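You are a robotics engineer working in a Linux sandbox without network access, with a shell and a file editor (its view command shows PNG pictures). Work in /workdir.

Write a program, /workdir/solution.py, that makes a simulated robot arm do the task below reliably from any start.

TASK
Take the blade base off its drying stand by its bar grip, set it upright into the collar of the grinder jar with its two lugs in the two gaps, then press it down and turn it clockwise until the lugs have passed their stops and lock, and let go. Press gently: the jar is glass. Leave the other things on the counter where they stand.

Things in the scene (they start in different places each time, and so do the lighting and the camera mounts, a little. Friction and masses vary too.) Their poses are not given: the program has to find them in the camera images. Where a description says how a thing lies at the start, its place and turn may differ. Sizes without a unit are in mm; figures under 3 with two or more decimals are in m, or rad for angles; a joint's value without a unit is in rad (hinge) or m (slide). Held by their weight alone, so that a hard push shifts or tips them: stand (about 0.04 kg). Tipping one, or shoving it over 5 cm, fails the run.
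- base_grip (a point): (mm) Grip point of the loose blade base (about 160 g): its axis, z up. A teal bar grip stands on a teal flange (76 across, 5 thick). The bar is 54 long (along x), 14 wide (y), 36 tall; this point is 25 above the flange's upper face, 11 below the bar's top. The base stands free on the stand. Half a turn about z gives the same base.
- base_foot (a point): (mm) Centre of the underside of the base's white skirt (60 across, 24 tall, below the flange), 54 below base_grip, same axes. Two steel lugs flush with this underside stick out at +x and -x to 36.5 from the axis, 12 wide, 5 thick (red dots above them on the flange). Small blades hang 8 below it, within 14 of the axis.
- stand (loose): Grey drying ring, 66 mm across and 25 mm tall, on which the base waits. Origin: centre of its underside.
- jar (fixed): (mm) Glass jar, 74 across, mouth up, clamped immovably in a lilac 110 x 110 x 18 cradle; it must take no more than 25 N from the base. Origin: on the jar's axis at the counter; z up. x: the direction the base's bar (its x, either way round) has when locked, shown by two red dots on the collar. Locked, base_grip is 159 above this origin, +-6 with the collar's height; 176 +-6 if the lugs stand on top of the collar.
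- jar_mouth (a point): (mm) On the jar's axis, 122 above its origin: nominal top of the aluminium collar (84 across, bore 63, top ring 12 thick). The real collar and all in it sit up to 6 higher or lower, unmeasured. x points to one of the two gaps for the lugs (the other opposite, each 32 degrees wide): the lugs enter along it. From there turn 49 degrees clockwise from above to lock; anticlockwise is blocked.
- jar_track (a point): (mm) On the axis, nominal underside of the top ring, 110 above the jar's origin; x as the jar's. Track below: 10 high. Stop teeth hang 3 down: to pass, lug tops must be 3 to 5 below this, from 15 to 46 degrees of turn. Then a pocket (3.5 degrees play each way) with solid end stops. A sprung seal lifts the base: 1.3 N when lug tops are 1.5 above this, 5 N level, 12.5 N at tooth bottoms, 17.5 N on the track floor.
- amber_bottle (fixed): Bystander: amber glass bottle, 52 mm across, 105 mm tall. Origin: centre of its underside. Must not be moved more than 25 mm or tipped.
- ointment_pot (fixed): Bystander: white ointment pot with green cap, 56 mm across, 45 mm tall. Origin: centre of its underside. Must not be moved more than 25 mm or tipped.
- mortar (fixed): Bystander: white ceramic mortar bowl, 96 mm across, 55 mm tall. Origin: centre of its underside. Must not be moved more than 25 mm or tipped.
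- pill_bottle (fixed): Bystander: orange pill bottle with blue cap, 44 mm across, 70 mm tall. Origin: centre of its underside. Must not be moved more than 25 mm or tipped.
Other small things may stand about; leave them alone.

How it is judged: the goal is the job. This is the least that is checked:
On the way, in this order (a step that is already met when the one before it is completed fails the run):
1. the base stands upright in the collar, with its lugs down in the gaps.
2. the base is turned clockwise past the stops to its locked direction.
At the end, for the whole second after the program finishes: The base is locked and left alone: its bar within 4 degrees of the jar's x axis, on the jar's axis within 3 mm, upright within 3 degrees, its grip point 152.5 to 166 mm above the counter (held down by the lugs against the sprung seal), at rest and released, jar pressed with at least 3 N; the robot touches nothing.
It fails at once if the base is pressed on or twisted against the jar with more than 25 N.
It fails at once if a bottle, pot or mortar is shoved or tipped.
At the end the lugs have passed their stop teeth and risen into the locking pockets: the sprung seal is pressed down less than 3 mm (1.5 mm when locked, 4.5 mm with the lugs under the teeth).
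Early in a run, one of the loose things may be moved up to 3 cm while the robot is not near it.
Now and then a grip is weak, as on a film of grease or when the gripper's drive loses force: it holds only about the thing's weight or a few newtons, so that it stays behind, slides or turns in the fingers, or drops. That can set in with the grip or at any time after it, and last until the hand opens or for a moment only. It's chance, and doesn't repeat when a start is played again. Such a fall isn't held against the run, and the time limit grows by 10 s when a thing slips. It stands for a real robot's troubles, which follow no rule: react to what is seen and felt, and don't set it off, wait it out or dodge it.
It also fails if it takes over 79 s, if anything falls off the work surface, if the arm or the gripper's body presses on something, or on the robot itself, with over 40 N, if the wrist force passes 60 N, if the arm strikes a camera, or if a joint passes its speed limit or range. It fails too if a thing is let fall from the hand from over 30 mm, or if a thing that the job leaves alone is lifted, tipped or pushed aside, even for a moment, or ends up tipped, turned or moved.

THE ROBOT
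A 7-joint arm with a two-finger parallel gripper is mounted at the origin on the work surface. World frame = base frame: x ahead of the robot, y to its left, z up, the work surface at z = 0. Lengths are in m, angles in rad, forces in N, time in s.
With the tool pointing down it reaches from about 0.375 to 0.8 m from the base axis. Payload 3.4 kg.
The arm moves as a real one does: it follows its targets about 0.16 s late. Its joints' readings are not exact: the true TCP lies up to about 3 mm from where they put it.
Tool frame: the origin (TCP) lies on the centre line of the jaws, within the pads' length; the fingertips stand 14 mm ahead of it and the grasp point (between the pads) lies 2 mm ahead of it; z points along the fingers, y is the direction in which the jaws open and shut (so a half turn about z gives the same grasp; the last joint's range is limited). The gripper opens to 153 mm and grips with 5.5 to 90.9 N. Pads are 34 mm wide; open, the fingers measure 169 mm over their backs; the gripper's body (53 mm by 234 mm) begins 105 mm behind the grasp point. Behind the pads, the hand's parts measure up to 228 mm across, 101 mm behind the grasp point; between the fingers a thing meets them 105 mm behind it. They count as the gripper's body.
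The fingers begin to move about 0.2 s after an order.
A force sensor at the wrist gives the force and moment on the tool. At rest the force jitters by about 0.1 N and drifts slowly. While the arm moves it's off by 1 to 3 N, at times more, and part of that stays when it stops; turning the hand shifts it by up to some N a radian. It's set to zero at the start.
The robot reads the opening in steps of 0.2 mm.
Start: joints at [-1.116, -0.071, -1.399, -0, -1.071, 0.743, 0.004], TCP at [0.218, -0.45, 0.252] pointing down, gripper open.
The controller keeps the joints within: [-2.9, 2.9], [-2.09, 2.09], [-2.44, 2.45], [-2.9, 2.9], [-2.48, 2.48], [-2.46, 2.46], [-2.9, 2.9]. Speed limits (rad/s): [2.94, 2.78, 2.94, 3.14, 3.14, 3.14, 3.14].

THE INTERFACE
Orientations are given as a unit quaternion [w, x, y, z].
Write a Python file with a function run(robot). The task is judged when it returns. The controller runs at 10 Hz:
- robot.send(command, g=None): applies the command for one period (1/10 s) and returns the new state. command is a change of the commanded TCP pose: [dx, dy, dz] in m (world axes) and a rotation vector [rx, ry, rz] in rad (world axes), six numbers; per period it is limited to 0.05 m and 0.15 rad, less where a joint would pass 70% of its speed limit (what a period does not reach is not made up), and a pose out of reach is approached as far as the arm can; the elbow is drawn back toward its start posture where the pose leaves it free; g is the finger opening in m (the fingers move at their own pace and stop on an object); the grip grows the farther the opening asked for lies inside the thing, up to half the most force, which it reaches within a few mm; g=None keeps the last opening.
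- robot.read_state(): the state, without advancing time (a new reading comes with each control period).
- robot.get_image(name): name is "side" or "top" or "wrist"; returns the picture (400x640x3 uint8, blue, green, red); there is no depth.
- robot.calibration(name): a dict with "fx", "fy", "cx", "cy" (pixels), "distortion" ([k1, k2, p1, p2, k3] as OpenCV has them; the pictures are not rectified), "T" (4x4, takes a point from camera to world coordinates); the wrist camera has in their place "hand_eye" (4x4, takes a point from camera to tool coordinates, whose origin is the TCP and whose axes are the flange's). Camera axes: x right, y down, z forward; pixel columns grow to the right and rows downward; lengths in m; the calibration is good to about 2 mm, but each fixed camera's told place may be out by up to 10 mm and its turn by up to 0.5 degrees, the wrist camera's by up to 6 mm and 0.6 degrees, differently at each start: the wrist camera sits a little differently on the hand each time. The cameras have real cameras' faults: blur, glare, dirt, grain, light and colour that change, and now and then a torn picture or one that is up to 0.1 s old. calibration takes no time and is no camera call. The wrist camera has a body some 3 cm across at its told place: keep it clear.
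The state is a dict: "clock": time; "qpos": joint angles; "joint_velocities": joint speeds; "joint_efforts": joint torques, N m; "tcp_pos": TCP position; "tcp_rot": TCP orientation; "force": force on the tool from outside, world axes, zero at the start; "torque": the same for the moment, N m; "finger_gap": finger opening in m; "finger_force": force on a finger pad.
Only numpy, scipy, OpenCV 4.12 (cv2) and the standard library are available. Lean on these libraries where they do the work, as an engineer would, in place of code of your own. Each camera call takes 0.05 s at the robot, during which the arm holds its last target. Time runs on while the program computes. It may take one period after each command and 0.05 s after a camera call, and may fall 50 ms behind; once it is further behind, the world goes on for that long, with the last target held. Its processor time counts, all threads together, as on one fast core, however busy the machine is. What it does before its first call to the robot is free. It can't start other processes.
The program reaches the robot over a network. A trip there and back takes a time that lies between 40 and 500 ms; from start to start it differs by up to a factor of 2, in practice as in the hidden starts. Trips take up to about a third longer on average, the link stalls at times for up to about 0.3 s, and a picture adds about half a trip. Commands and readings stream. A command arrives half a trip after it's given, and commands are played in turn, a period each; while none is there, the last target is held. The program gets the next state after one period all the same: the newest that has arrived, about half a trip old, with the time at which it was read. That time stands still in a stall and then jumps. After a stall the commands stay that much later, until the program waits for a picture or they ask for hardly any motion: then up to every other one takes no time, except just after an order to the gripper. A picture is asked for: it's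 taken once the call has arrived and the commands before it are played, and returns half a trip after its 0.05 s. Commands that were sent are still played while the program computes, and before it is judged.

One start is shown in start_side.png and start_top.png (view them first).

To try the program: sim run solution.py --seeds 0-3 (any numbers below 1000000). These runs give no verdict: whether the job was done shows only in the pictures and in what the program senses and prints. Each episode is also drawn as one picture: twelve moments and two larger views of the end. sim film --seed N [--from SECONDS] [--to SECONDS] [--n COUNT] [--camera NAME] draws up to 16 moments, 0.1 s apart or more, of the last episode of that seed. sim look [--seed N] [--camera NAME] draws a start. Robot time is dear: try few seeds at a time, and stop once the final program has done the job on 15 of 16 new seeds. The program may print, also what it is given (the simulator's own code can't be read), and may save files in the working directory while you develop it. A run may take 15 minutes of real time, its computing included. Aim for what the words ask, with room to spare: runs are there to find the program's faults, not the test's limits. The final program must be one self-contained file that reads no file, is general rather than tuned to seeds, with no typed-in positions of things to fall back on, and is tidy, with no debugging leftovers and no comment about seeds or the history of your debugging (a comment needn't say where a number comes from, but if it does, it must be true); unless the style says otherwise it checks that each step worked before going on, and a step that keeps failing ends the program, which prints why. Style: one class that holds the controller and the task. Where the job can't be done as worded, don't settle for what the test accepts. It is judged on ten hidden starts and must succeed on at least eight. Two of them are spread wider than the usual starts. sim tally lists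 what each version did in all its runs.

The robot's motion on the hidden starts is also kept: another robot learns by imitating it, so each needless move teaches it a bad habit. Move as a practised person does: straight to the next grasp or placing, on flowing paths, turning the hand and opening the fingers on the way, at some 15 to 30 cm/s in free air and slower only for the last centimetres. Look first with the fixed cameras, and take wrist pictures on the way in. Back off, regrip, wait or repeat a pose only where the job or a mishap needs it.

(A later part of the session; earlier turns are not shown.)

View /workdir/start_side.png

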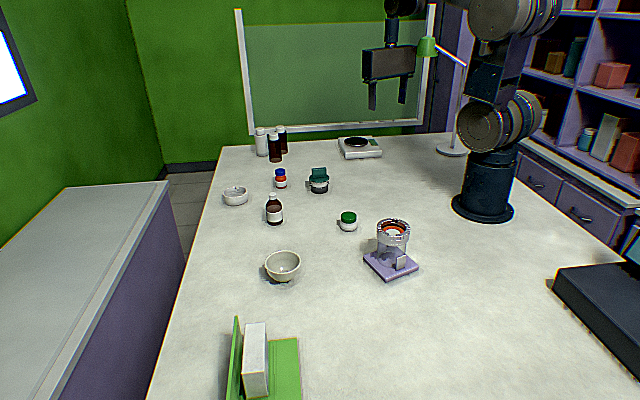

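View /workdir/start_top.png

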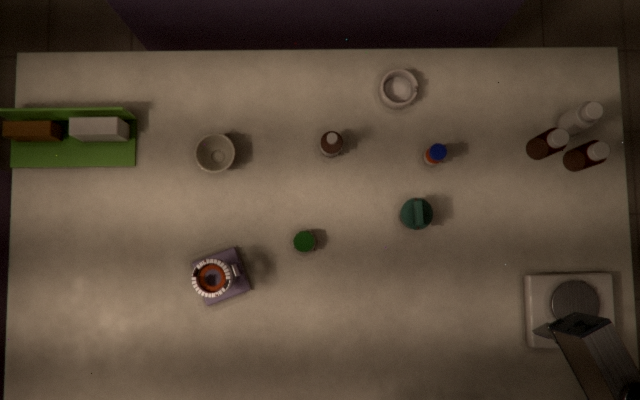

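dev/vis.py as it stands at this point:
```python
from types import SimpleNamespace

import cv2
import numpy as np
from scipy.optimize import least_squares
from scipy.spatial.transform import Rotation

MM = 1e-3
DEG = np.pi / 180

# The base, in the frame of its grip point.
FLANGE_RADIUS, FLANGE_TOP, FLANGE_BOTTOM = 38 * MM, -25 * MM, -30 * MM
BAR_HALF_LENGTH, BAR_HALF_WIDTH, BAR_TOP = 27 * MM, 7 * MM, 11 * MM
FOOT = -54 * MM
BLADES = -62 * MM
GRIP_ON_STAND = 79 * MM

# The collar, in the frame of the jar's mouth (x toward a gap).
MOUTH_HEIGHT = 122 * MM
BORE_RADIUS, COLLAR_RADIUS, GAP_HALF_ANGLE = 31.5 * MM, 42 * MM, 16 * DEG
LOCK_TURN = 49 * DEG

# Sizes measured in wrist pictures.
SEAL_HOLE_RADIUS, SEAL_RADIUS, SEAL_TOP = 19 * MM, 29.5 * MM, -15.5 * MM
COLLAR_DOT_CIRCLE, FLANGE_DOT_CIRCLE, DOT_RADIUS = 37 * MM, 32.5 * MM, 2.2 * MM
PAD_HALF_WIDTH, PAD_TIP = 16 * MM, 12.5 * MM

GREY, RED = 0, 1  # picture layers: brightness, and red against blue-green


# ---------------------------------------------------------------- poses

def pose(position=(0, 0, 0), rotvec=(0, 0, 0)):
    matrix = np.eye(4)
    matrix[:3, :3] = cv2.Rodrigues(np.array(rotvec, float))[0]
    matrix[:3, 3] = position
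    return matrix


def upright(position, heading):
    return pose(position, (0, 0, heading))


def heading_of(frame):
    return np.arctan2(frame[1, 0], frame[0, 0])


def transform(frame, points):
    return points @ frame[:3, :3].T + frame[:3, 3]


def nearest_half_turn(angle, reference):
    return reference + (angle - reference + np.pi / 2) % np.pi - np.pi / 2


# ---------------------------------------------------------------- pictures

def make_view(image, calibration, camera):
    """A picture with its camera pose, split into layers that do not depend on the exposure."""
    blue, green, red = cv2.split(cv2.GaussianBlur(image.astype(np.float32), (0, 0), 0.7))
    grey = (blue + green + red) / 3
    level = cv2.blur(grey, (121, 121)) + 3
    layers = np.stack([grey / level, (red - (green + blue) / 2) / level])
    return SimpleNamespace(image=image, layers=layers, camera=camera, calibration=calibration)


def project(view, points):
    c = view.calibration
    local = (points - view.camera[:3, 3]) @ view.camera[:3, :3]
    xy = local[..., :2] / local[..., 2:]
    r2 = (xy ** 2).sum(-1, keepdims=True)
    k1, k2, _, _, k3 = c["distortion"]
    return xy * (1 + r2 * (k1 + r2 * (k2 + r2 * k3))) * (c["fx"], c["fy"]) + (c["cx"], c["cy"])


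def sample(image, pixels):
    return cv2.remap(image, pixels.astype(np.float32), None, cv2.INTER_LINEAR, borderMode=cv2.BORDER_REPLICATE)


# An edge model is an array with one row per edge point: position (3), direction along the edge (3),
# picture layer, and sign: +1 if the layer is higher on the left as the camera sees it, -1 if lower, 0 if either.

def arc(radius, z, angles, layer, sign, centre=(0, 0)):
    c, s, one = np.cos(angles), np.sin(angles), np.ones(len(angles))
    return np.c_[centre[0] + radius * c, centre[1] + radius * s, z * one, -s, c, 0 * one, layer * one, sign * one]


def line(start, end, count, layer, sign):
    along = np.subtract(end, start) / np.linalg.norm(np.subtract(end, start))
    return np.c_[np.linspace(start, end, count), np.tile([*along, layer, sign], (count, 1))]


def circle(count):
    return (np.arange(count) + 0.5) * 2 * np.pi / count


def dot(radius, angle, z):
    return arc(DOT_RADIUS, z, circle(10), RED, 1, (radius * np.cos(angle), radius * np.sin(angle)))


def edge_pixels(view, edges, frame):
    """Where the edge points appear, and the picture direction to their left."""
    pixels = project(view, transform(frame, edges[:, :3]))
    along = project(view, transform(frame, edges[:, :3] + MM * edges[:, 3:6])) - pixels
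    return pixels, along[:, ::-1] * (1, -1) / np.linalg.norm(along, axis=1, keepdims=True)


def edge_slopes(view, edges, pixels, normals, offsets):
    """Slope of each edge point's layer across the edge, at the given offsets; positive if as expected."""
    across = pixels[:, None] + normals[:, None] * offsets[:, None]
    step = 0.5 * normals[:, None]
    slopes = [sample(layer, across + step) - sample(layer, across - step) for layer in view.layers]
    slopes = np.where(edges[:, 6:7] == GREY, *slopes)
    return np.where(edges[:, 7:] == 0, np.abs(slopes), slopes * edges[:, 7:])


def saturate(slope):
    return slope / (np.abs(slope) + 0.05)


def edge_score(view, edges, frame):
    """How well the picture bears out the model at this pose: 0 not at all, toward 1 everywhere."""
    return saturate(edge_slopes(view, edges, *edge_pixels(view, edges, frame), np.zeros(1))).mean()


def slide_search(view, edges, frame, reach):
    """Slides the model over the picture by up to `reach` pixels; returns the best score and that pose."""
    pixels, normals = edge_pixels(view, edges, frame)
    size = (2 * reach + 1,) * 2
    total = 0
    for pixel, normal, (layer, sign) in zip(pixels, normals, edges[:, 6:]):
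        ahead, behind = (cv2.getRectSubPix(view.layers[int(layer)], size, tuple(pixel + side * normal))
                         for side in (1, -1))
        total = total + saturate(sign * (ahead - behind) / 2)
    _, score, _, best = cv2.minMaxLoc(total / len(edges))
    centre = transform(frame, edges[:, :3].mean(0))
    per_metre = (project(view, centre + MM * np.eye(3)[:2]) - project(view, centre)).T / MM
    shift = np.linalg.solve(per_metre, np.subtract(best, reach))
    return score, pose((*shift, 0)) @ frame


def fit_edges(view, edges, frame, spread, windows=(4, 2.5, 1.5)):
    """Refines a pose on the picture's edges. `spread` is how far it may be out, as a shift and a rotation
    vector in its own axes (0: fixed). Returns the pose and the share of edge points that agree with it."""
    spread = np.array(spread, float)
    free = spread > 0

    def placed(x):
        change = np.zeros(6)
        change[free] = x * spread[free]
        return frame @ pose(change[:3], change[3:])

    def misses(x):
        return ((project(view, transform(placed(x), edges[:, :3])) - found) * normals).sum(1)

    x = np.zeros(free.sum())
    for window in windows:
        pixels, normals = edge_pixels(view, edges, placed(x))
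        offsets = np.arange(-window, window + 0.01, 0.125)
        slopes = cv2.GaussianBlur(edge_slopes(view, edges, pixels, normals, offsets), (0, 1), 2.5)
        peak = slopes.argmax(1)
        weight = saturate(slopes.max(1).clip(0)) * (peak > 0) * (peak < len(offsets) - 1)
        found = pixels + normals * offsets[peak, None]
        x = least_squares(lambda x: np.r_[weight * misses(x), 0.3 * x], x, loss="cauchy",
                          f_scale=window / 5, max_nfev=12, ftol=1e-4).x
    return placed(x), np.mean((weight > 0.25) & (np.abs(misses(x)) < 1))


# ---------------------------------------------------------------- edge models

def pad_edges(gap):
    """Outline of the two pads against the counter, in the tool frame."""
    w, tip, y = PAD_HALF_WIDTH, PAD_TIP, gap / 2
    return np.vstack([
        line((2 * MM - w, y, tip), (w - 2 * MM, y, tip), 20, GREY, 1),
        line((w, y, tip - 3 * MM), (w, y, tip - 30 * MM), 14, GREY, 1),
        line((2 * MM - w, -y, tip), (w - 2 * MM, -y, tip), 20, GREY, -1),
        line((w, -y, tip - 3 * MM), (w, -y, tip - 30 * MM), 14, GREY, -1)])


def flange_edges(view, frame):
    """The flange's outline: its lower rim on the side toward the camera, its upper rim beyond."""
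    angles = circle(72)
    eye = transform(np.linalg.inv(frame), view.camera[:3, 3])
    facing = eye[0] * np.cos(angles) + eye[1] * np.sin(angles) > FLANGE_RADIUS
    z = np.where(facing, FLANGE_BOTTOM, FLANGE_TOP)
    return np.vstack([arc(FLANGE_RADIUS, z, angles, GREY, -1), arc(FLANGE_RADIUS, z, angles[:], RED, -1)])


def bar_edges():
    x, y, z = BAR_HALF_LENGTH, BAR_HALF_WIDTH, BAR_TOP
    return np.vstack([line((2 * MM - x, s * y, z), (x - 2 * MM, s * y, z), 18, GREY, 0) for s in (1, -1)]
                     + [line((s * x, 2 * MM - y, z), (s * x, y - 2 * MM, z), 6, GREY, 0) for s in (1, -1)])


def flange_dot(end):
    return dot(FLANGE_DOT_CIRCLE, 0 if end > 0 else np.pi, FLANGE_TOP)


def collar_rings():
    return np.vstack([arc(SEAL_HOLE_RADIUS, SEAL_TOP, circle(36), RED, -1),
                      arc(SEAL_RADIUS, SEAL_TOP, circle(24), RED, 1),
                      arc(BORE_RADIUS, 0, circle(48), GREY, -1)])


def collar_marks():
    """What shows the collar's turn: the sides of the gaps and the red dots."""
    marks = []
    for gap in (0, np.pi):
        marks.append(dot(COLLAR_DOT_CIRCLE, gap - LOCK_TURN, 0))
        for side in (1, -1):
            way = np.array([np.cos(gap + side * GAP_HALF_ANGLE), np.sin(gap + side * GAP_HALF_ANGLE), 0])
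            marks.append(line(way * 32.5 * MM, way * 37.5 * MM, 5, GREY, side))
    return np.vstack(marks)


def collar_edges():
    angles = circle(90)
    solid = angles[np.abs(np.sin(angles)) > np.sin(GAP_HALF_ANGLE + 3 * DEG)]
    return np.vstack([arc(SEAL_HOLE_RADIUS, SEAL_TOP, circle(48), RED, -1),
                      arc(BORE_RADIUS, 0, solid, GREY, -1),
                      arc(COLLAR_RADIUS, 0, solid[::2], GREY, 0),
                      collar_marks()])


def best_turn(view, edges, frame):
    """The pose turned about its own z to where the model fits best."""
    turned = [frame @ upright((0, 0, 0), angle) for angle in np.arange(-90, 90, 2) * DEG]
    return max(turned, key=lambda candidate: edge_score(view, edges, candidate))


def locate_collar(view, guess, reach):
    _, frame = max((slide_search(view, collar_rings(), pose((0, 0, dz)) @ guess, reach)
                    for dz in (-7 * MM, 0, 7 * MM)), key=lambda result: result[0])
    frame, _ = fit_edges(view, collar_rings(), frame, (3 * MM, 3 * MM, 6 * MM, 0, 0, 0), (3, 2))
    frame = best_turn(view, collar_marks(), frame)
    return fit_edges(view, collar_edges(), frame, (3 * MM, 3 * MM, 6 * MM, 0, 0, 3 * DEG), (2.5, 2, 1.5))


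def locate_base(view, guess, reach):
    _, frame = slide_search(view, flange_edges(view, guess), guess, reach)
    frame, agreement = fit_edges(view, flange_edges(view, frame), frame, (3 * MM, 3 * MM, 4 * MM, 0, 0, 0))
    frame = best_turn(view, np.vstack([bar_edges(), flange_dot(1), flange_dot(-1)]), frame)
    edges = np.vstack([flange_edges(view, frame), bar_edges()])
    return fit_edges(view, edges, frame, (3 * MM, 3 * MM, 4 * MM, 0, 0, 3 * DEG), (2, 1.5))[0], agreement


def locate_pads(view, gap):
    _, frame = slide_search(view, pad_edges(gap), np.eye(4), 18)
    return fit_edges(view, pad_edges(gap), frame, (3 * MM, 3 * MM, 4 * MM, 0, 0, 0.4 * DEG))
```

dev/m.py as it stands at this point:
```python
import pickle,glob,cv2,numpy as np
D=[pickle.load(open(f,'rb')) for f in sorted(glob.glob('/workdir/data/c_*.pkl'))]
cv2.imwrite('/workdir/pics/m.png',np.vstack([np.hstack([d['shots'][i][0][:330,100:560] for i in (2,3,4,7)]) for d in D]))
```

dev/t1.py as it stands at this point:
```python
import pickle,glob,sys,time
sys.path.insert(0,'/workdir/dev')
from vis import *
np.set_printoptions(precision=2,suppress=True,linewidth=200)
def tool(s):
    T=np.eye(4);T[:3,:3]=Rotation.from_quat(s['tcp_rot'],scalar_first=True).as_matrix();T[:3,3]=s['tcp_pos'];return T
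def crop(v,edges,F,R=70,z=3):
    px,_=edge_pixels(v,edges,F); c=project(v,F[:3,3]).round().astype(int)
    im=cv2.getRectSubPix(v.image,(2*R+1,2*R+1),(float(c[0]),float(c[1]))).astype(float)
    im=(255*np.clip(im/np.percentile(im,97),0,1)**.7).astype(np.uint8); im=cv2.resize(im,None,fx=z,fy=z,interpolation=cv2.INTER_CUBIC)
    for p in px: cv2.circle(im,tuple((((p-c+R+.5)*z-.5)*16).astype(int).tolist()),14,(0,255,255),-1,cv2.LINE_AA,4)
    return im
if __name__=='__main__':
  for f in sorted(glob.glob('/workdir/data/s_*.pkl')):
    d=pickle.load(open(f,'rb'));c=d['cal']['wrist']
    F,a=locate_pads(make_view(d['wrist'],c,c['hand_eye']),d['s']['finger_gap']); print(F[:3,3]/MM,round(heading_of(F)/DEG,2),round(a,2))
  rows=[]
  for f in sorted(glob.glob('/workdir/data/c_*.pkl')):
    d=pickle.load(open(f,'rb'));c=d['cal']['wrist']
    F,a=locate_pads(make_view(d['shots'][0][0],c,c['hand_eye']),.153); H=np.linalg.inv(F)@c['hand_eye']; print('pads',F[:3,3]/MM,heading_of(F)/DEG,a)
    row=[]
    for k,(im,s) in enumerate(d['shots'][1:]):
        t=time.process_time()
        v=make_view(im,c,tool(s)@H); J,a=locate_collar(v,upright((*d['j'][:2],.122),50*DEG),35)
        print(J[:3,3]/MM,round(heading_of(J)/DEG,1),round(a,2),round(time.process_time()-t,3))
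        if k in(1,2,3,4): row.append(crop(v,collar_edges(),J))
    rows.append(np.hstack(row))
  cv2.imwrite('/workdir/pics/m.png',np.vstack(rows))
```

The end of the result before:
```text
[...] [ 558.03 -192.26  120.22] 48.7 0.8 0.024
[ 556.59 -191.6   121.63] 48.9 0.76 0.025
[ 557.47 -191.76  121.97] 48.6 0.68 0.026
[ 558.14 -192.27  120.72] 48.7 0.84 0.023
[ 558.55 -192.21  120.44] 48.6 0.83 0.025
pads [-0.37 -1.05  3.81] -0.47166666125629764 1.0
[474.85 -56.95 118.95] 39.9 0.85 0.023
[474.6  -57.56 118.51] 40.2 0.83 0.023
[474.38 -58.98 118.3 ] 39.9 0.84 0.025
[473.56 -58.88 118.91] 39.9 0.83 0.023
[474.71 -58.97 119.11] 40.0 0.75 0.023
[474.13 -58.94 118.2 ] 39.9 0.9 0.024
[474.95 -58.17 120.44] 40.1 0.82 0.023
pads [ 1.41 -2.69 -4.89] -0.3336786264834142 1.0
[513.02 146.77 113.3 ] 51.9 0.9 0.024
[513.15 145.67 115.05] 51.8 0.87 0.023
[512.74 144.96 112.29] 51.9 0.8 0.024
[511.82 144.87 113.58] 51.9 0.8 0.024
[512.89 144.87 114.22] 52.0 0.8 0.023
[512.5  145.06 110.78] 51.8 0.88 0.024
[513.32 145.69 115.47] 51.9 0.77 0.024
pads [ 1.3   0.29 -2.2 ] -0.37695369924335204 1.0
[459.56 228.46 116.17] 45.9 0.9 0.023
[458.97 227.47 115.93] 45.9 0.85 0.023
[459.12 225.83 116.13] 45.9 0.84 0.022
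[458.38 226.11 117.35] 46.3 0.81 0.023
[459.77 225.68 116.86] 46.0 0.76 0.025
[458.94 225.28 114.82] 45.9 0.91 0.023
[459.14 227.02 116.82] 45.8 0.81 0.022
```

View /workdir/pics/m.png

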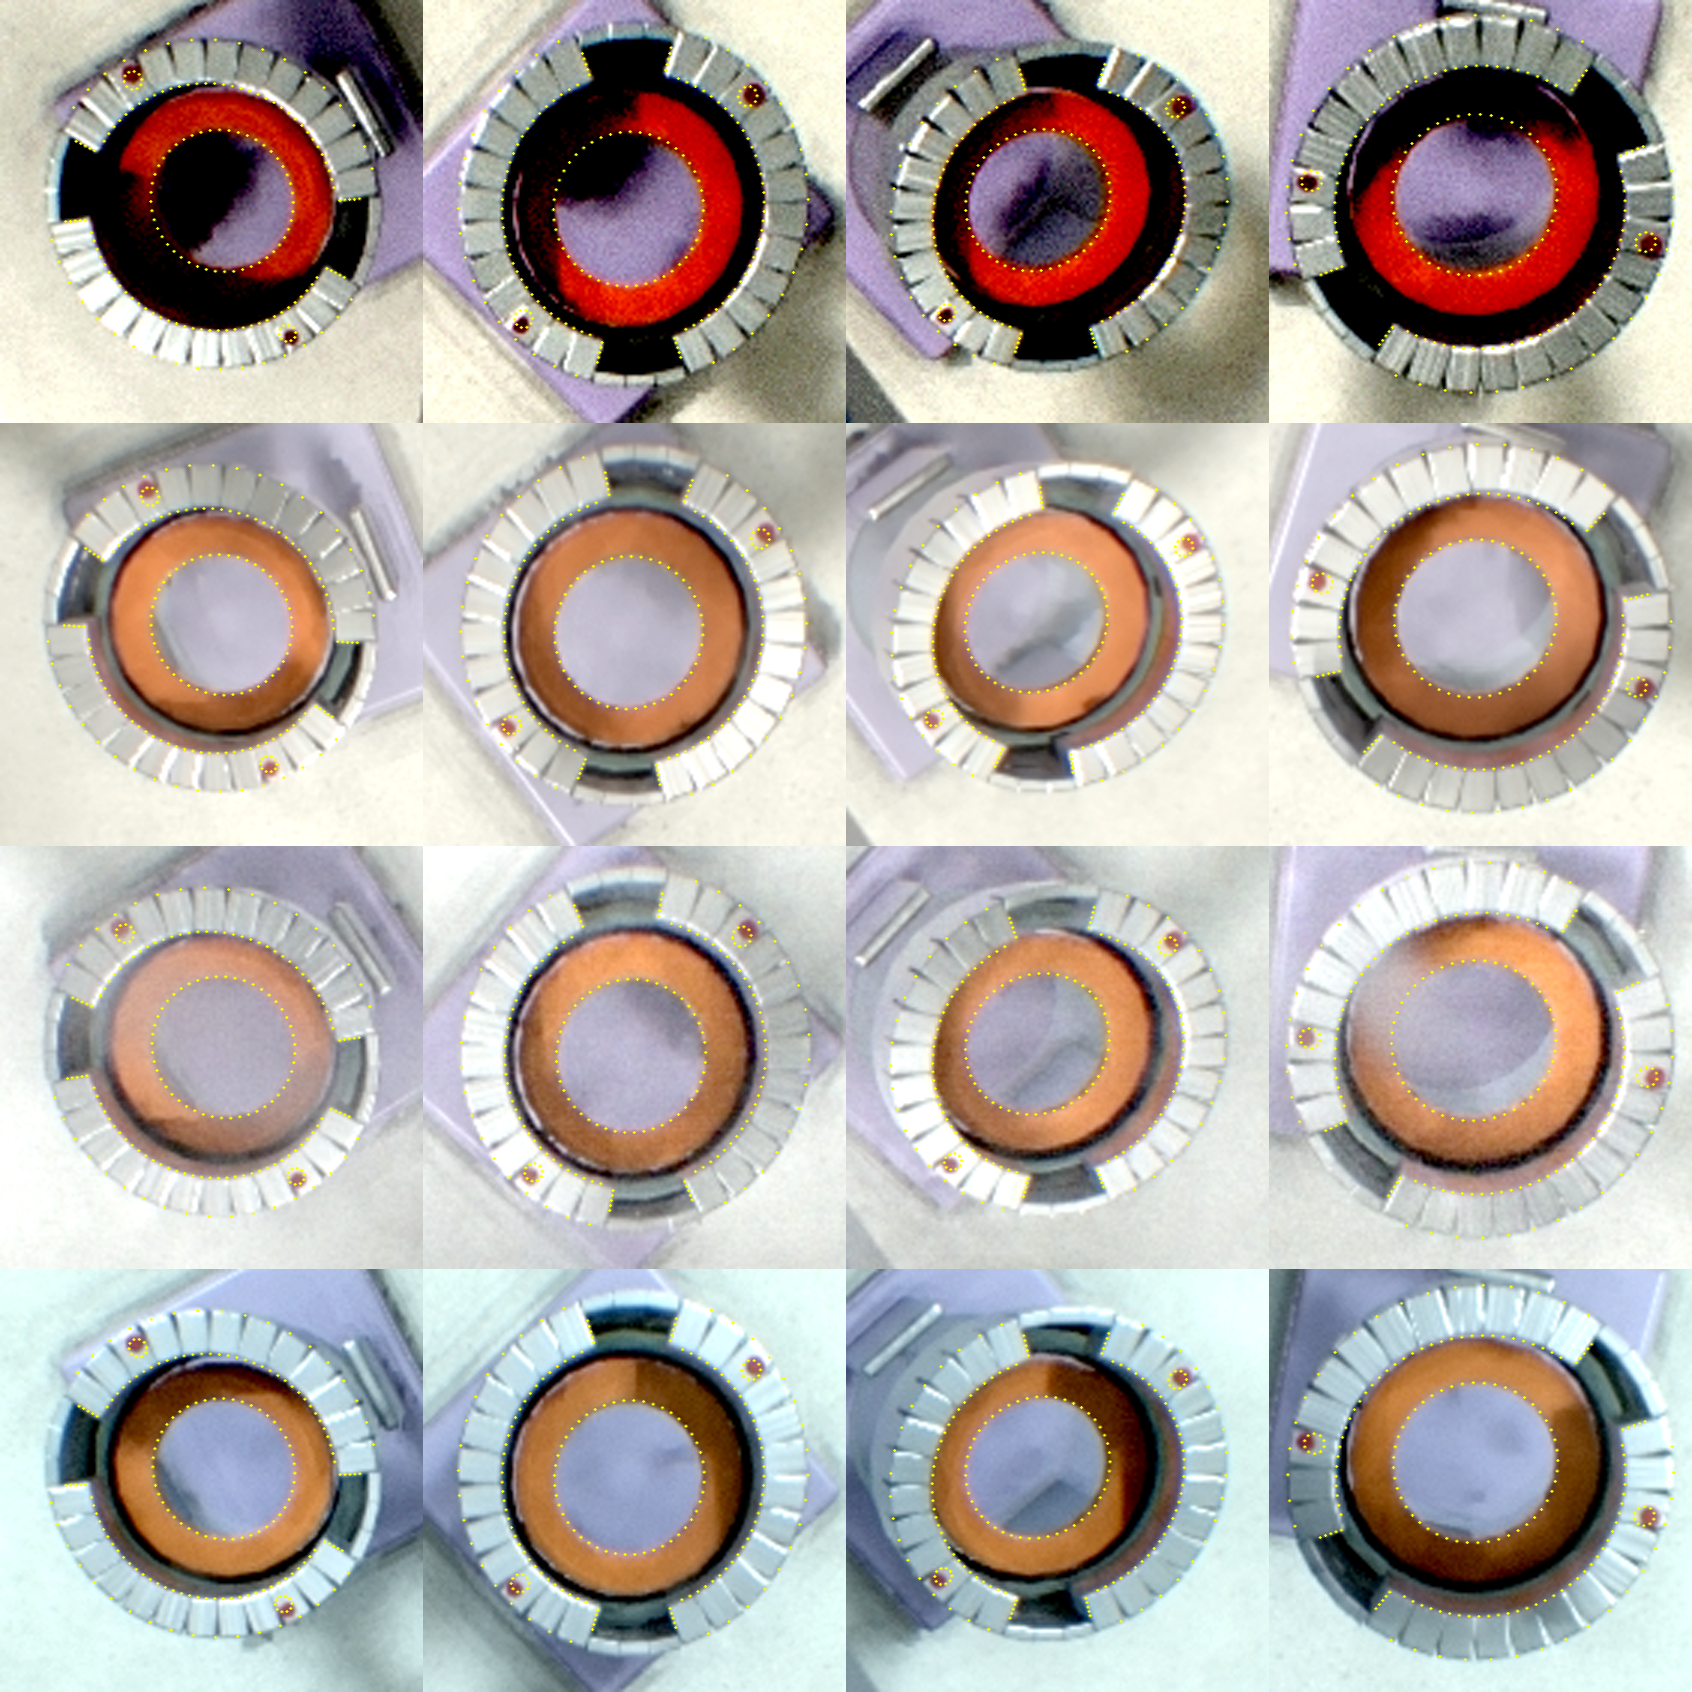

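```bash
cd /workdir; cat > dev/t2.py <<'E'
from t1 import *
import vis
names=['SEAL_HOLE_RADIUS','SEAL_TOP','COLLAR_DOT_CIRCLE','DOT_RADIUS','BORE_RADIUS','COLLAR_RADIUS']
base=np.array([getattr(vis,n) for n in names])
D=[]
for f in sorted(glob.glob('/workdir/data/c_*.pkl')):
    d=pickle.load(open(f,'rb'));c=d['cal']['wrist']
    pv=make_view(d['shots'][0][0],c,c['hand_eye'])
    F,a=locate_pads(pv,.153); H=np.linalg.inv(F)@c['hand_eye']
    V=[]
    for im,s in d['shots'][1:]:
        v=make_view(im,c,tool(s)@H); J,a=locate_collar(v,upright((*d['j'][:2],.122),50*DEG),35); V.append((v,tool(s),J))
    D.append((pv,F,H,V))
def meas(v,e,J,w=1.75):
    px,n=edge_pixels(v,e,J); o=np.arange(-w,w+.01,.125); s=cv2.GaussianBlur(edge_slopes(v,e,px,n,o),(0,1),2.5); k=s.argmax(1)
    return px+n*o[k,None],n,saturate(s.max(1).clip(0))*(k>0)*(k<len(o)-1)
M=[[meas(v,collar_edges(),J) for v,T,J in V] for pv,F,H,V in D]
for ff in (0,1):
  def res(x):
    for n,b in zip(names,base+x[:6]*MM): setattr(vis,n,b)
    e=collar_edges(); r=[]
    for i,(pv,F,H,V) in enumerate(D):
        y=x[9+12*i:21+12*i]; dH=pose(y[:3]*MM,y[3:6]*DEG); J=V[2][2]@pose(y[6:9]*MM,y[9:12]*DEG)
        for (v,T,_),(f,n,w) in zip(V,M[i]):
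            c=dict(v.calibration); c['fx']*=1+ff*x[6]/100;c['fy']*=1+ff*x[6]/100; c['distortion']=[ff*x[7]/100,0,0,0,0]
            vv=SimpleNamespace(calibration=c,camera=T@dH@H)
            r.append(w*((project(vv,transform(J,e[:,:3]))-f)*n).sum(1))
        r.append(y[9:11]*5); r.append(y[2:3]*3)
    r.append(x[6:9]*.01)
    return np.concatenate(r)
  o=least_squares(res,np.zeros(9+12*len(D)),loss='soft_l1',f_scale=.2,max_nfev=30)
  print(dict(zip(names,(base/MM+o.x[:6]).round(2))),o.x[6:9],o.cost); print(o.x[9:].reshape(-1,12))
E
cd dev; python3 t2.py
```

```text
{'SEAL_HOLE_RADIUS': np.float64(18.74), 'SEAL_TOP': np.float64(-16.31), 'COLLAR_DOT_CIRCLE': np.float64(37.98), 'DOT_RADIUS': np.float64(2.12), 'BORE_RADIUS': np.float64(31.66), 'COLLAR_RADIUS': np.float64(41.97)} [ 0.  0. -0.] 145.4760188508163
[[-0.5  -0.5  -0.   -0.16  0.09 -0.46  0.21  0.3  -1.13 -0.06 -0.04  0.5 ]
 [-0.87 -0.38  0.    0.01 -0.13 -0.46  1.16  0.38  0.22  0.04 -0.15  0.52]
 [-0.88 -0.27  0.    0.1  -0.05 -0.53  0.88  0.18  1.19 -0.04 -0.47  0.45]
 [-1.08 -0.49  0.   -0.19 -0.24 -0.37  1.31  0.37  0.02  0.14  0.09  0.4 ]]
{'SEAL_HOLE_RADIUS': np.float64(18.74), 'SEAL_TOP': np.float64(-16.33), 'COLLAR_DOT_CIRCLE': np.float64(37.99), 'DOT_RADIUS': np.float64(2.12), 'BORE_RADIUS': np.float64(31.66), 'COLLAR_RADIUS': np.float64(41.97)} [ 0.17 -0.19 -0.  ] 145.41176020006324
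[[-0.57 -0.49 -0.   -0.16  0.08 -0.46  0.21  0.29 -1.52 -0.08 -0.05  0.5 ]
 [-0.95 -0.38  0.    0.01 -0.15 -0.46  1.16  0.38 -0.17  0.04 -0.16  0.52]
 [-0.96 -0.27  0.    0.1  -0.06 -0.53  0.88  0.18  0.8  -0.05 -0.48  0.45]
 [-1.15 -0.48  0.   -0.19 -0.25 -0.37  1.3   0.37 -0.37  0.12  0.08  0.39]]
```

```bash
cd /workdir/dev; cat >> t2.py <<'E'
for i,(pv,F,H,V) in enumerate(D):
    y=o.x[9+12*i:21+12*i]; dH=pose(y[:3]*MM,y[3:6]*DEG)
    e=pad_edges(.153); f,n,w=meas(pv,e,F); vv=SimpleNamespace(calibration=pv.calibration,camera=dH@H)
    def r(x):
        p=e[:,:3].copy(); p[:20,1]+=x[0]*MM; p[20:34,0]+=x[1]*MM; p[34:54,1]+=x[2]*MM; p[54:,0]+=x[3]*MM
        return w*((project(vv,p)-f)*n).sum(1)
    q=least_squares(r,np.zeros(4)); print(q.x,q.fun.std())
E
sed -i 's/for ff in (0,1)/for ff in (0,)/' t2.py; python3 t2.py | tail -4
```

```text
[-0.4   1.14 -0.41 -1.71] 0.16200251444670535
[-0.41  0.59 -0.4  -1.97] 0.1631313849213855
[-0.33  0.51 -0.35 -1.98] 0.15915719254736516
[-0.37  0.39 -0.33 -2.17] 0.14707938853549385
```

```bash
cd /workdir/dev; python3 - <<'E'
s=open('vis.py').read()
s=s.replace("= 19 * MM, 29.5 * MM, -15.5 * MM","= 18.7 * MM, 29.5 * MM, -16.3 * MM").replace("= 37 * MM, 32.5 * MM, 2.2 * MM","= 38 * MM, 32.5 * MM, 2.1 * MM")
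s=s.replace("PAD_HALF_WIDTH, PAD_TIP = 16 * MM, 12.5 * MM","PAD_TIP, PAD_CENTRE, PAD_FAR_SIDES = 12.5 * MM, -0.4 * MM, (16.6 * MM, 14.0 * MM)")
a=s.index("    w, tip, y = PAD"); b=s.index("def flange_edges")
s=s[:a]+'''    edges = []
    for side, far in zip((1, -1), PAD_FAR_SIDES):
        y = PAD_CENTRE + side * gap / 2
        edges += [line((-14 * MM, y, PAD_TIP), (12 * MM, y, PAD_TIP), 20, GREY, side),
                  line((far, y, PAD_TIP - 3 * MM), (far, y, PAD_TIP - 30 * MM), 14, GREY, side)]
    return np.vstack(edges)


'''+s[b:]
s+='''

def held_edges(view, frame):
    """The parts of the base that the fingers leave in sight."""
    edges = flange_edges(view, frame)
    edges = edges[edges[:, 0] < 0.35 * FLANGE_RADIUS]
    return np.vstack([edges, flange_dot(-1)])


def plan_view(view, z, step):
    """The picture's colour (red and blue against green) on a level grid over the arm's reach."""
    grid = np.stack(np.meshgrid(np.arange(0.25, 0.85, step), np.arange(-0.5, 0.5, step), [z], indexing="ij"), -1)
    grid = grid[:, :, 0]
    logs = np.log(cv2.GaussianBlur(sample(view.image, project(view, grid)).astype(np.float32), (0, 0), 0.8) + 6)
    logs -= np.median(logs[::4, ::4], (0, 1))
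    return grid, logs[..., 2] - logs[..., 1], logs[..., 0] - logs[..., 1]


def ring_kernel(inner, outer, step):
    distance = np.hypot(*np.mgrid[-28:29, -28:29]) * step
    kernel = ((distance >= inner) & (distance < outer)).astype(np.float32)
    return kernel / kernel.sum()


def survey(view):
    """Rough poses of the base's grip point and of the jar's mouth in a picture from above."""
    step = 2 * MM
    grid, red, blue = plan_view(view, GRIP_ON_STAND + FLANGE_TOP, step)
    teal = (-red).clip(0, 0.3) * ((blue + 0.45) / 0.2).clip(0, 1) * ((0.35 - blue) / 0.2).clip(0, 1)
    match = cv2.filter2D(teal, -1, ring_kernel(0, 37 * MM, step) - ring_kernel(42 * MM, 52 * MM, step))
    base = pose(grid[np.unravel_index(match.argmax(), match.shape)] - (0, 0, FLANGE_TOP))
    base, _ = fit_edges(view, flange_edges(view, base), base, (3 * MM, 3 * MM, 0, 0, 0, 0), (2, 1.5))
    base = best_turn(view, np.vstack([bar_edges(), flange_dot(1), flange_dot(-1)]), base)

    grid, red, _ = plan_view(view, MOUTH_HEIGHT + SEAL_TOP, step)
    kernel = (ring_kernel(17 * MM, 29 * MM, step)
              - (ring_kernel(0, 11 * MM, step) + ring_kernel(35 * MM, 43 * MM, step)) / 2)
    match = cv2.filter2D(red.clip(0, 0.6), -1, kernel)
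    mouth = pose(grid[np.unravel_index(match.argmax(), match.shape)] - (0, 0, SEAL_TOP))
    mouth, _ = fit_edges(view, collar_rings(), mouth, (3 * MM, 3 * MM, 0, 0, 0, 0), (2, 1.5))
    return base, best_turn(view, collar_marks(), mouth)
'''
open('vis.py','w').write(s)
E
cat > t3.py <<'E'
from t1 import *
out=[]
for f in sorted(glob.glob('/workdir/data/s_*.pkl')):
    d=pickle.load(open(f,'rb'));c=d['cal']['top']; v=make_view(d['top'],c,c['T']); t=time.process_time(); B,J=survey(v); print(time.process_time()-t,heading_of(B)/DEG,heading_of(J)/DEG)
    out.append(np.hstack([crop(v,bar_edges(),B,22,4),crop(v,collar_marks(),J,22,4)]))
cv2.imwrite('/workdir/pics/m.png',np.vstack([np.hstack(out[i:i+4]) for i in range(0,16,4)]))
out=[]
for f in sorted(glob.glob('/workdir/data/w_*.pkl')):
    d=pickle.load(open(f,'rb'));c=d['cal']['wrist']; row=[]
    for im,s in d['shots'][:4]:
        v=make_view(im,c,tool(s)@c['hand_eye']); t=time.process_time(); B,a=locate_base(v,pose((*d['b'][:2],.079)),60); print(B[:3,3]/MM,heading_of(B)/DEG,a,time.process_time()-t)
        row.append(crop(v,np.vstack([flange_edges(v,B),bar_edges(),flange_dot(1),flange_dot(-1)]),B))
    out.append(np.hstack(row))
cv2.imwrite('/workdir/pics/m2.png',np.vstack(out))
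E
python3 t3.py; python3 t1.py | tail -32
```

```bash
cd /workdir/dev; python3 t3.py >/dev/null
```

View /workdir/pics/m.png

View /workdir/pics/m2.png

```text
0.04812660899999999 -10.0 38.0
0.043267105999999944 34.00000000000001 38.0
0.04520511700000007 22.0 44.0
0.04278751599999997 14.0 44.0
0.047186998000000036 42.0 48.0
0.042904815999999846 20.0 40.0
0.046507458 -14.0 72.0
0.043686475999999974 -2.0 76.0
0.04770429799999998 14.0 40.0
0.04485128699999996 20.0 59.99999999999999
0.046178688000000134 25.999999999999996 40.0
0.048719408000000186 50.0 51.99999999999999
0.04684650800000001 -2.0 48.0
0.044982266999999965 -14.0 68.0
0.04903223800000012 -22.0 46.0
0.04677962899999999 -10.0 70.0
[452.25 -41.16  70.66] 13.969285085370927 0.9513888888888888 0.020738737999999923
[451.29 -43.13  71.72] 14.41976773100565 0.7569444444444444 0.019869817000000012
[451.13 -43.06  72.57] 14.418726931429328 0.6319444444444444 0.020803877999999942
[453.7  -45.75  72.15] 16.40966185687575 0.8611111111111112 0.02020330799999992
[ 519.31 -204.99   76.29] -9.03285370512518 0.9722222222222222 0.02188864899999987
[ 518.26 -207.41   75.1 ] -8.553904738085665 0.7986111111111112 0.020348038000000068
[ 518.22 -207.59   76.22] -10.912327408810052 0.6805555555555556 0.02008628800000012
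[ 519.84 -208.58   76.26] -8.70557449680602 0.9722222222222222 0.02004002700000007
[ 566.77 -209.64   76.87] 21.218509714352837 0.8888888888888888 0.02167345899999984
[ 566.11 -210.98   77.16] 18.69729051509965 0.7361111111111112 0.020016768000000074
[ 565.99 -210.97   77.69] 21.612130787745045 0.7083333333333334 0.020246237000000056
[ 566.64 -211.3    77.96] 20.14960386425874 0.9097222222222222 0.02026972799999993
[631.06 193.54  73.81] 2.35536889819929 0.6180555555555556 0.020905778000000153
[629.89 192.04  74.28] 2.4503711606090457 0.5 0.02085332800000006
[629.89 191.9   74.85] 79.73861762525473 0.4513888888888889 0.019604697999999976
[629.14 190.4   74.62] 3.461328257482744 0.5972222222222222 0.019395027999999925
pads [-2.26 -2.14  2.24] 0.9371194561915239 1.0
[ 558.29 -192.28  120.45] 49.4 0.84 0.024
[ 558.05 -192.33  120.45] 49.5 0.82 0.023
[ 558.07 -191.27  120.72] 49.5 0.81 0.022
[ 558.07 -190.41  121.61] 49.7 0.8 0.023
[ 557.6  -190.98  121.29] 49.4 0.77 0.024
[ 558.49 -191.38  121.05] 49.4 0.84 0.023
[ 558.4  -192.61  120.83] 49.5 0.8 0.024
pads [ 0.4  -0.65  3.81] 0.2944633140661423 1.0
[475.44 -57.61 119.74] 40.7 0.94 0.026
[474.61 -57.82 120.05] 40.8 0.88 0.023
[474.47 -57.86 119.36] 40.7 0.9 0.023
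[474.99 -57.17 119.77] 40.8 0.9 0.022
[474.74 -57.82 119.8 ] 40.8 0.9 0.023
[474.44 -57.98 119.89] 40.7 0.93 0.023
[474.76 -58.41 120.77] 40.9 0.93 0.023
pads [ 2.33 -1.6  -2.5 ] -0.10654509616174726 0.6911764705882353
[512.23 145.84 116.18] 52.1 0.94 0.023
[513.31 144.41 118.22] 52.0 0.93 0.023
[513.87 145.01 116.38] 52.1 0.89 0.023
[513.38 145.28 116.5 ] 52.1 0.9 0.023
[513.73 146.19 117.14] 52.2 0.93 0.023
[513.7  145.1  114.76] 52.0 0.95 0.022
[513.96 144.75 117.81] 52.2 0.93 0.023
pads [ 2.05  0.72 -2.16] 0.3668764803551754 1.0
[459.84 227.68 116.75] 46.6 0.94 0.023
[458.69 227.41 116.28] 46.7 0.92 0.022
[459.06 226.73 116.7 ] 46.7 0.92 0.023
[459.63 227.45 117.76] 46.9 0.91 0.023
[459.61 226.58 117.2 ] 46.7 0.93 0.022
[459.07 226.04 115.68] 46.6 0.98 0.023
[458.78 226.63 117.22] 46.6 0.92 0.023
```

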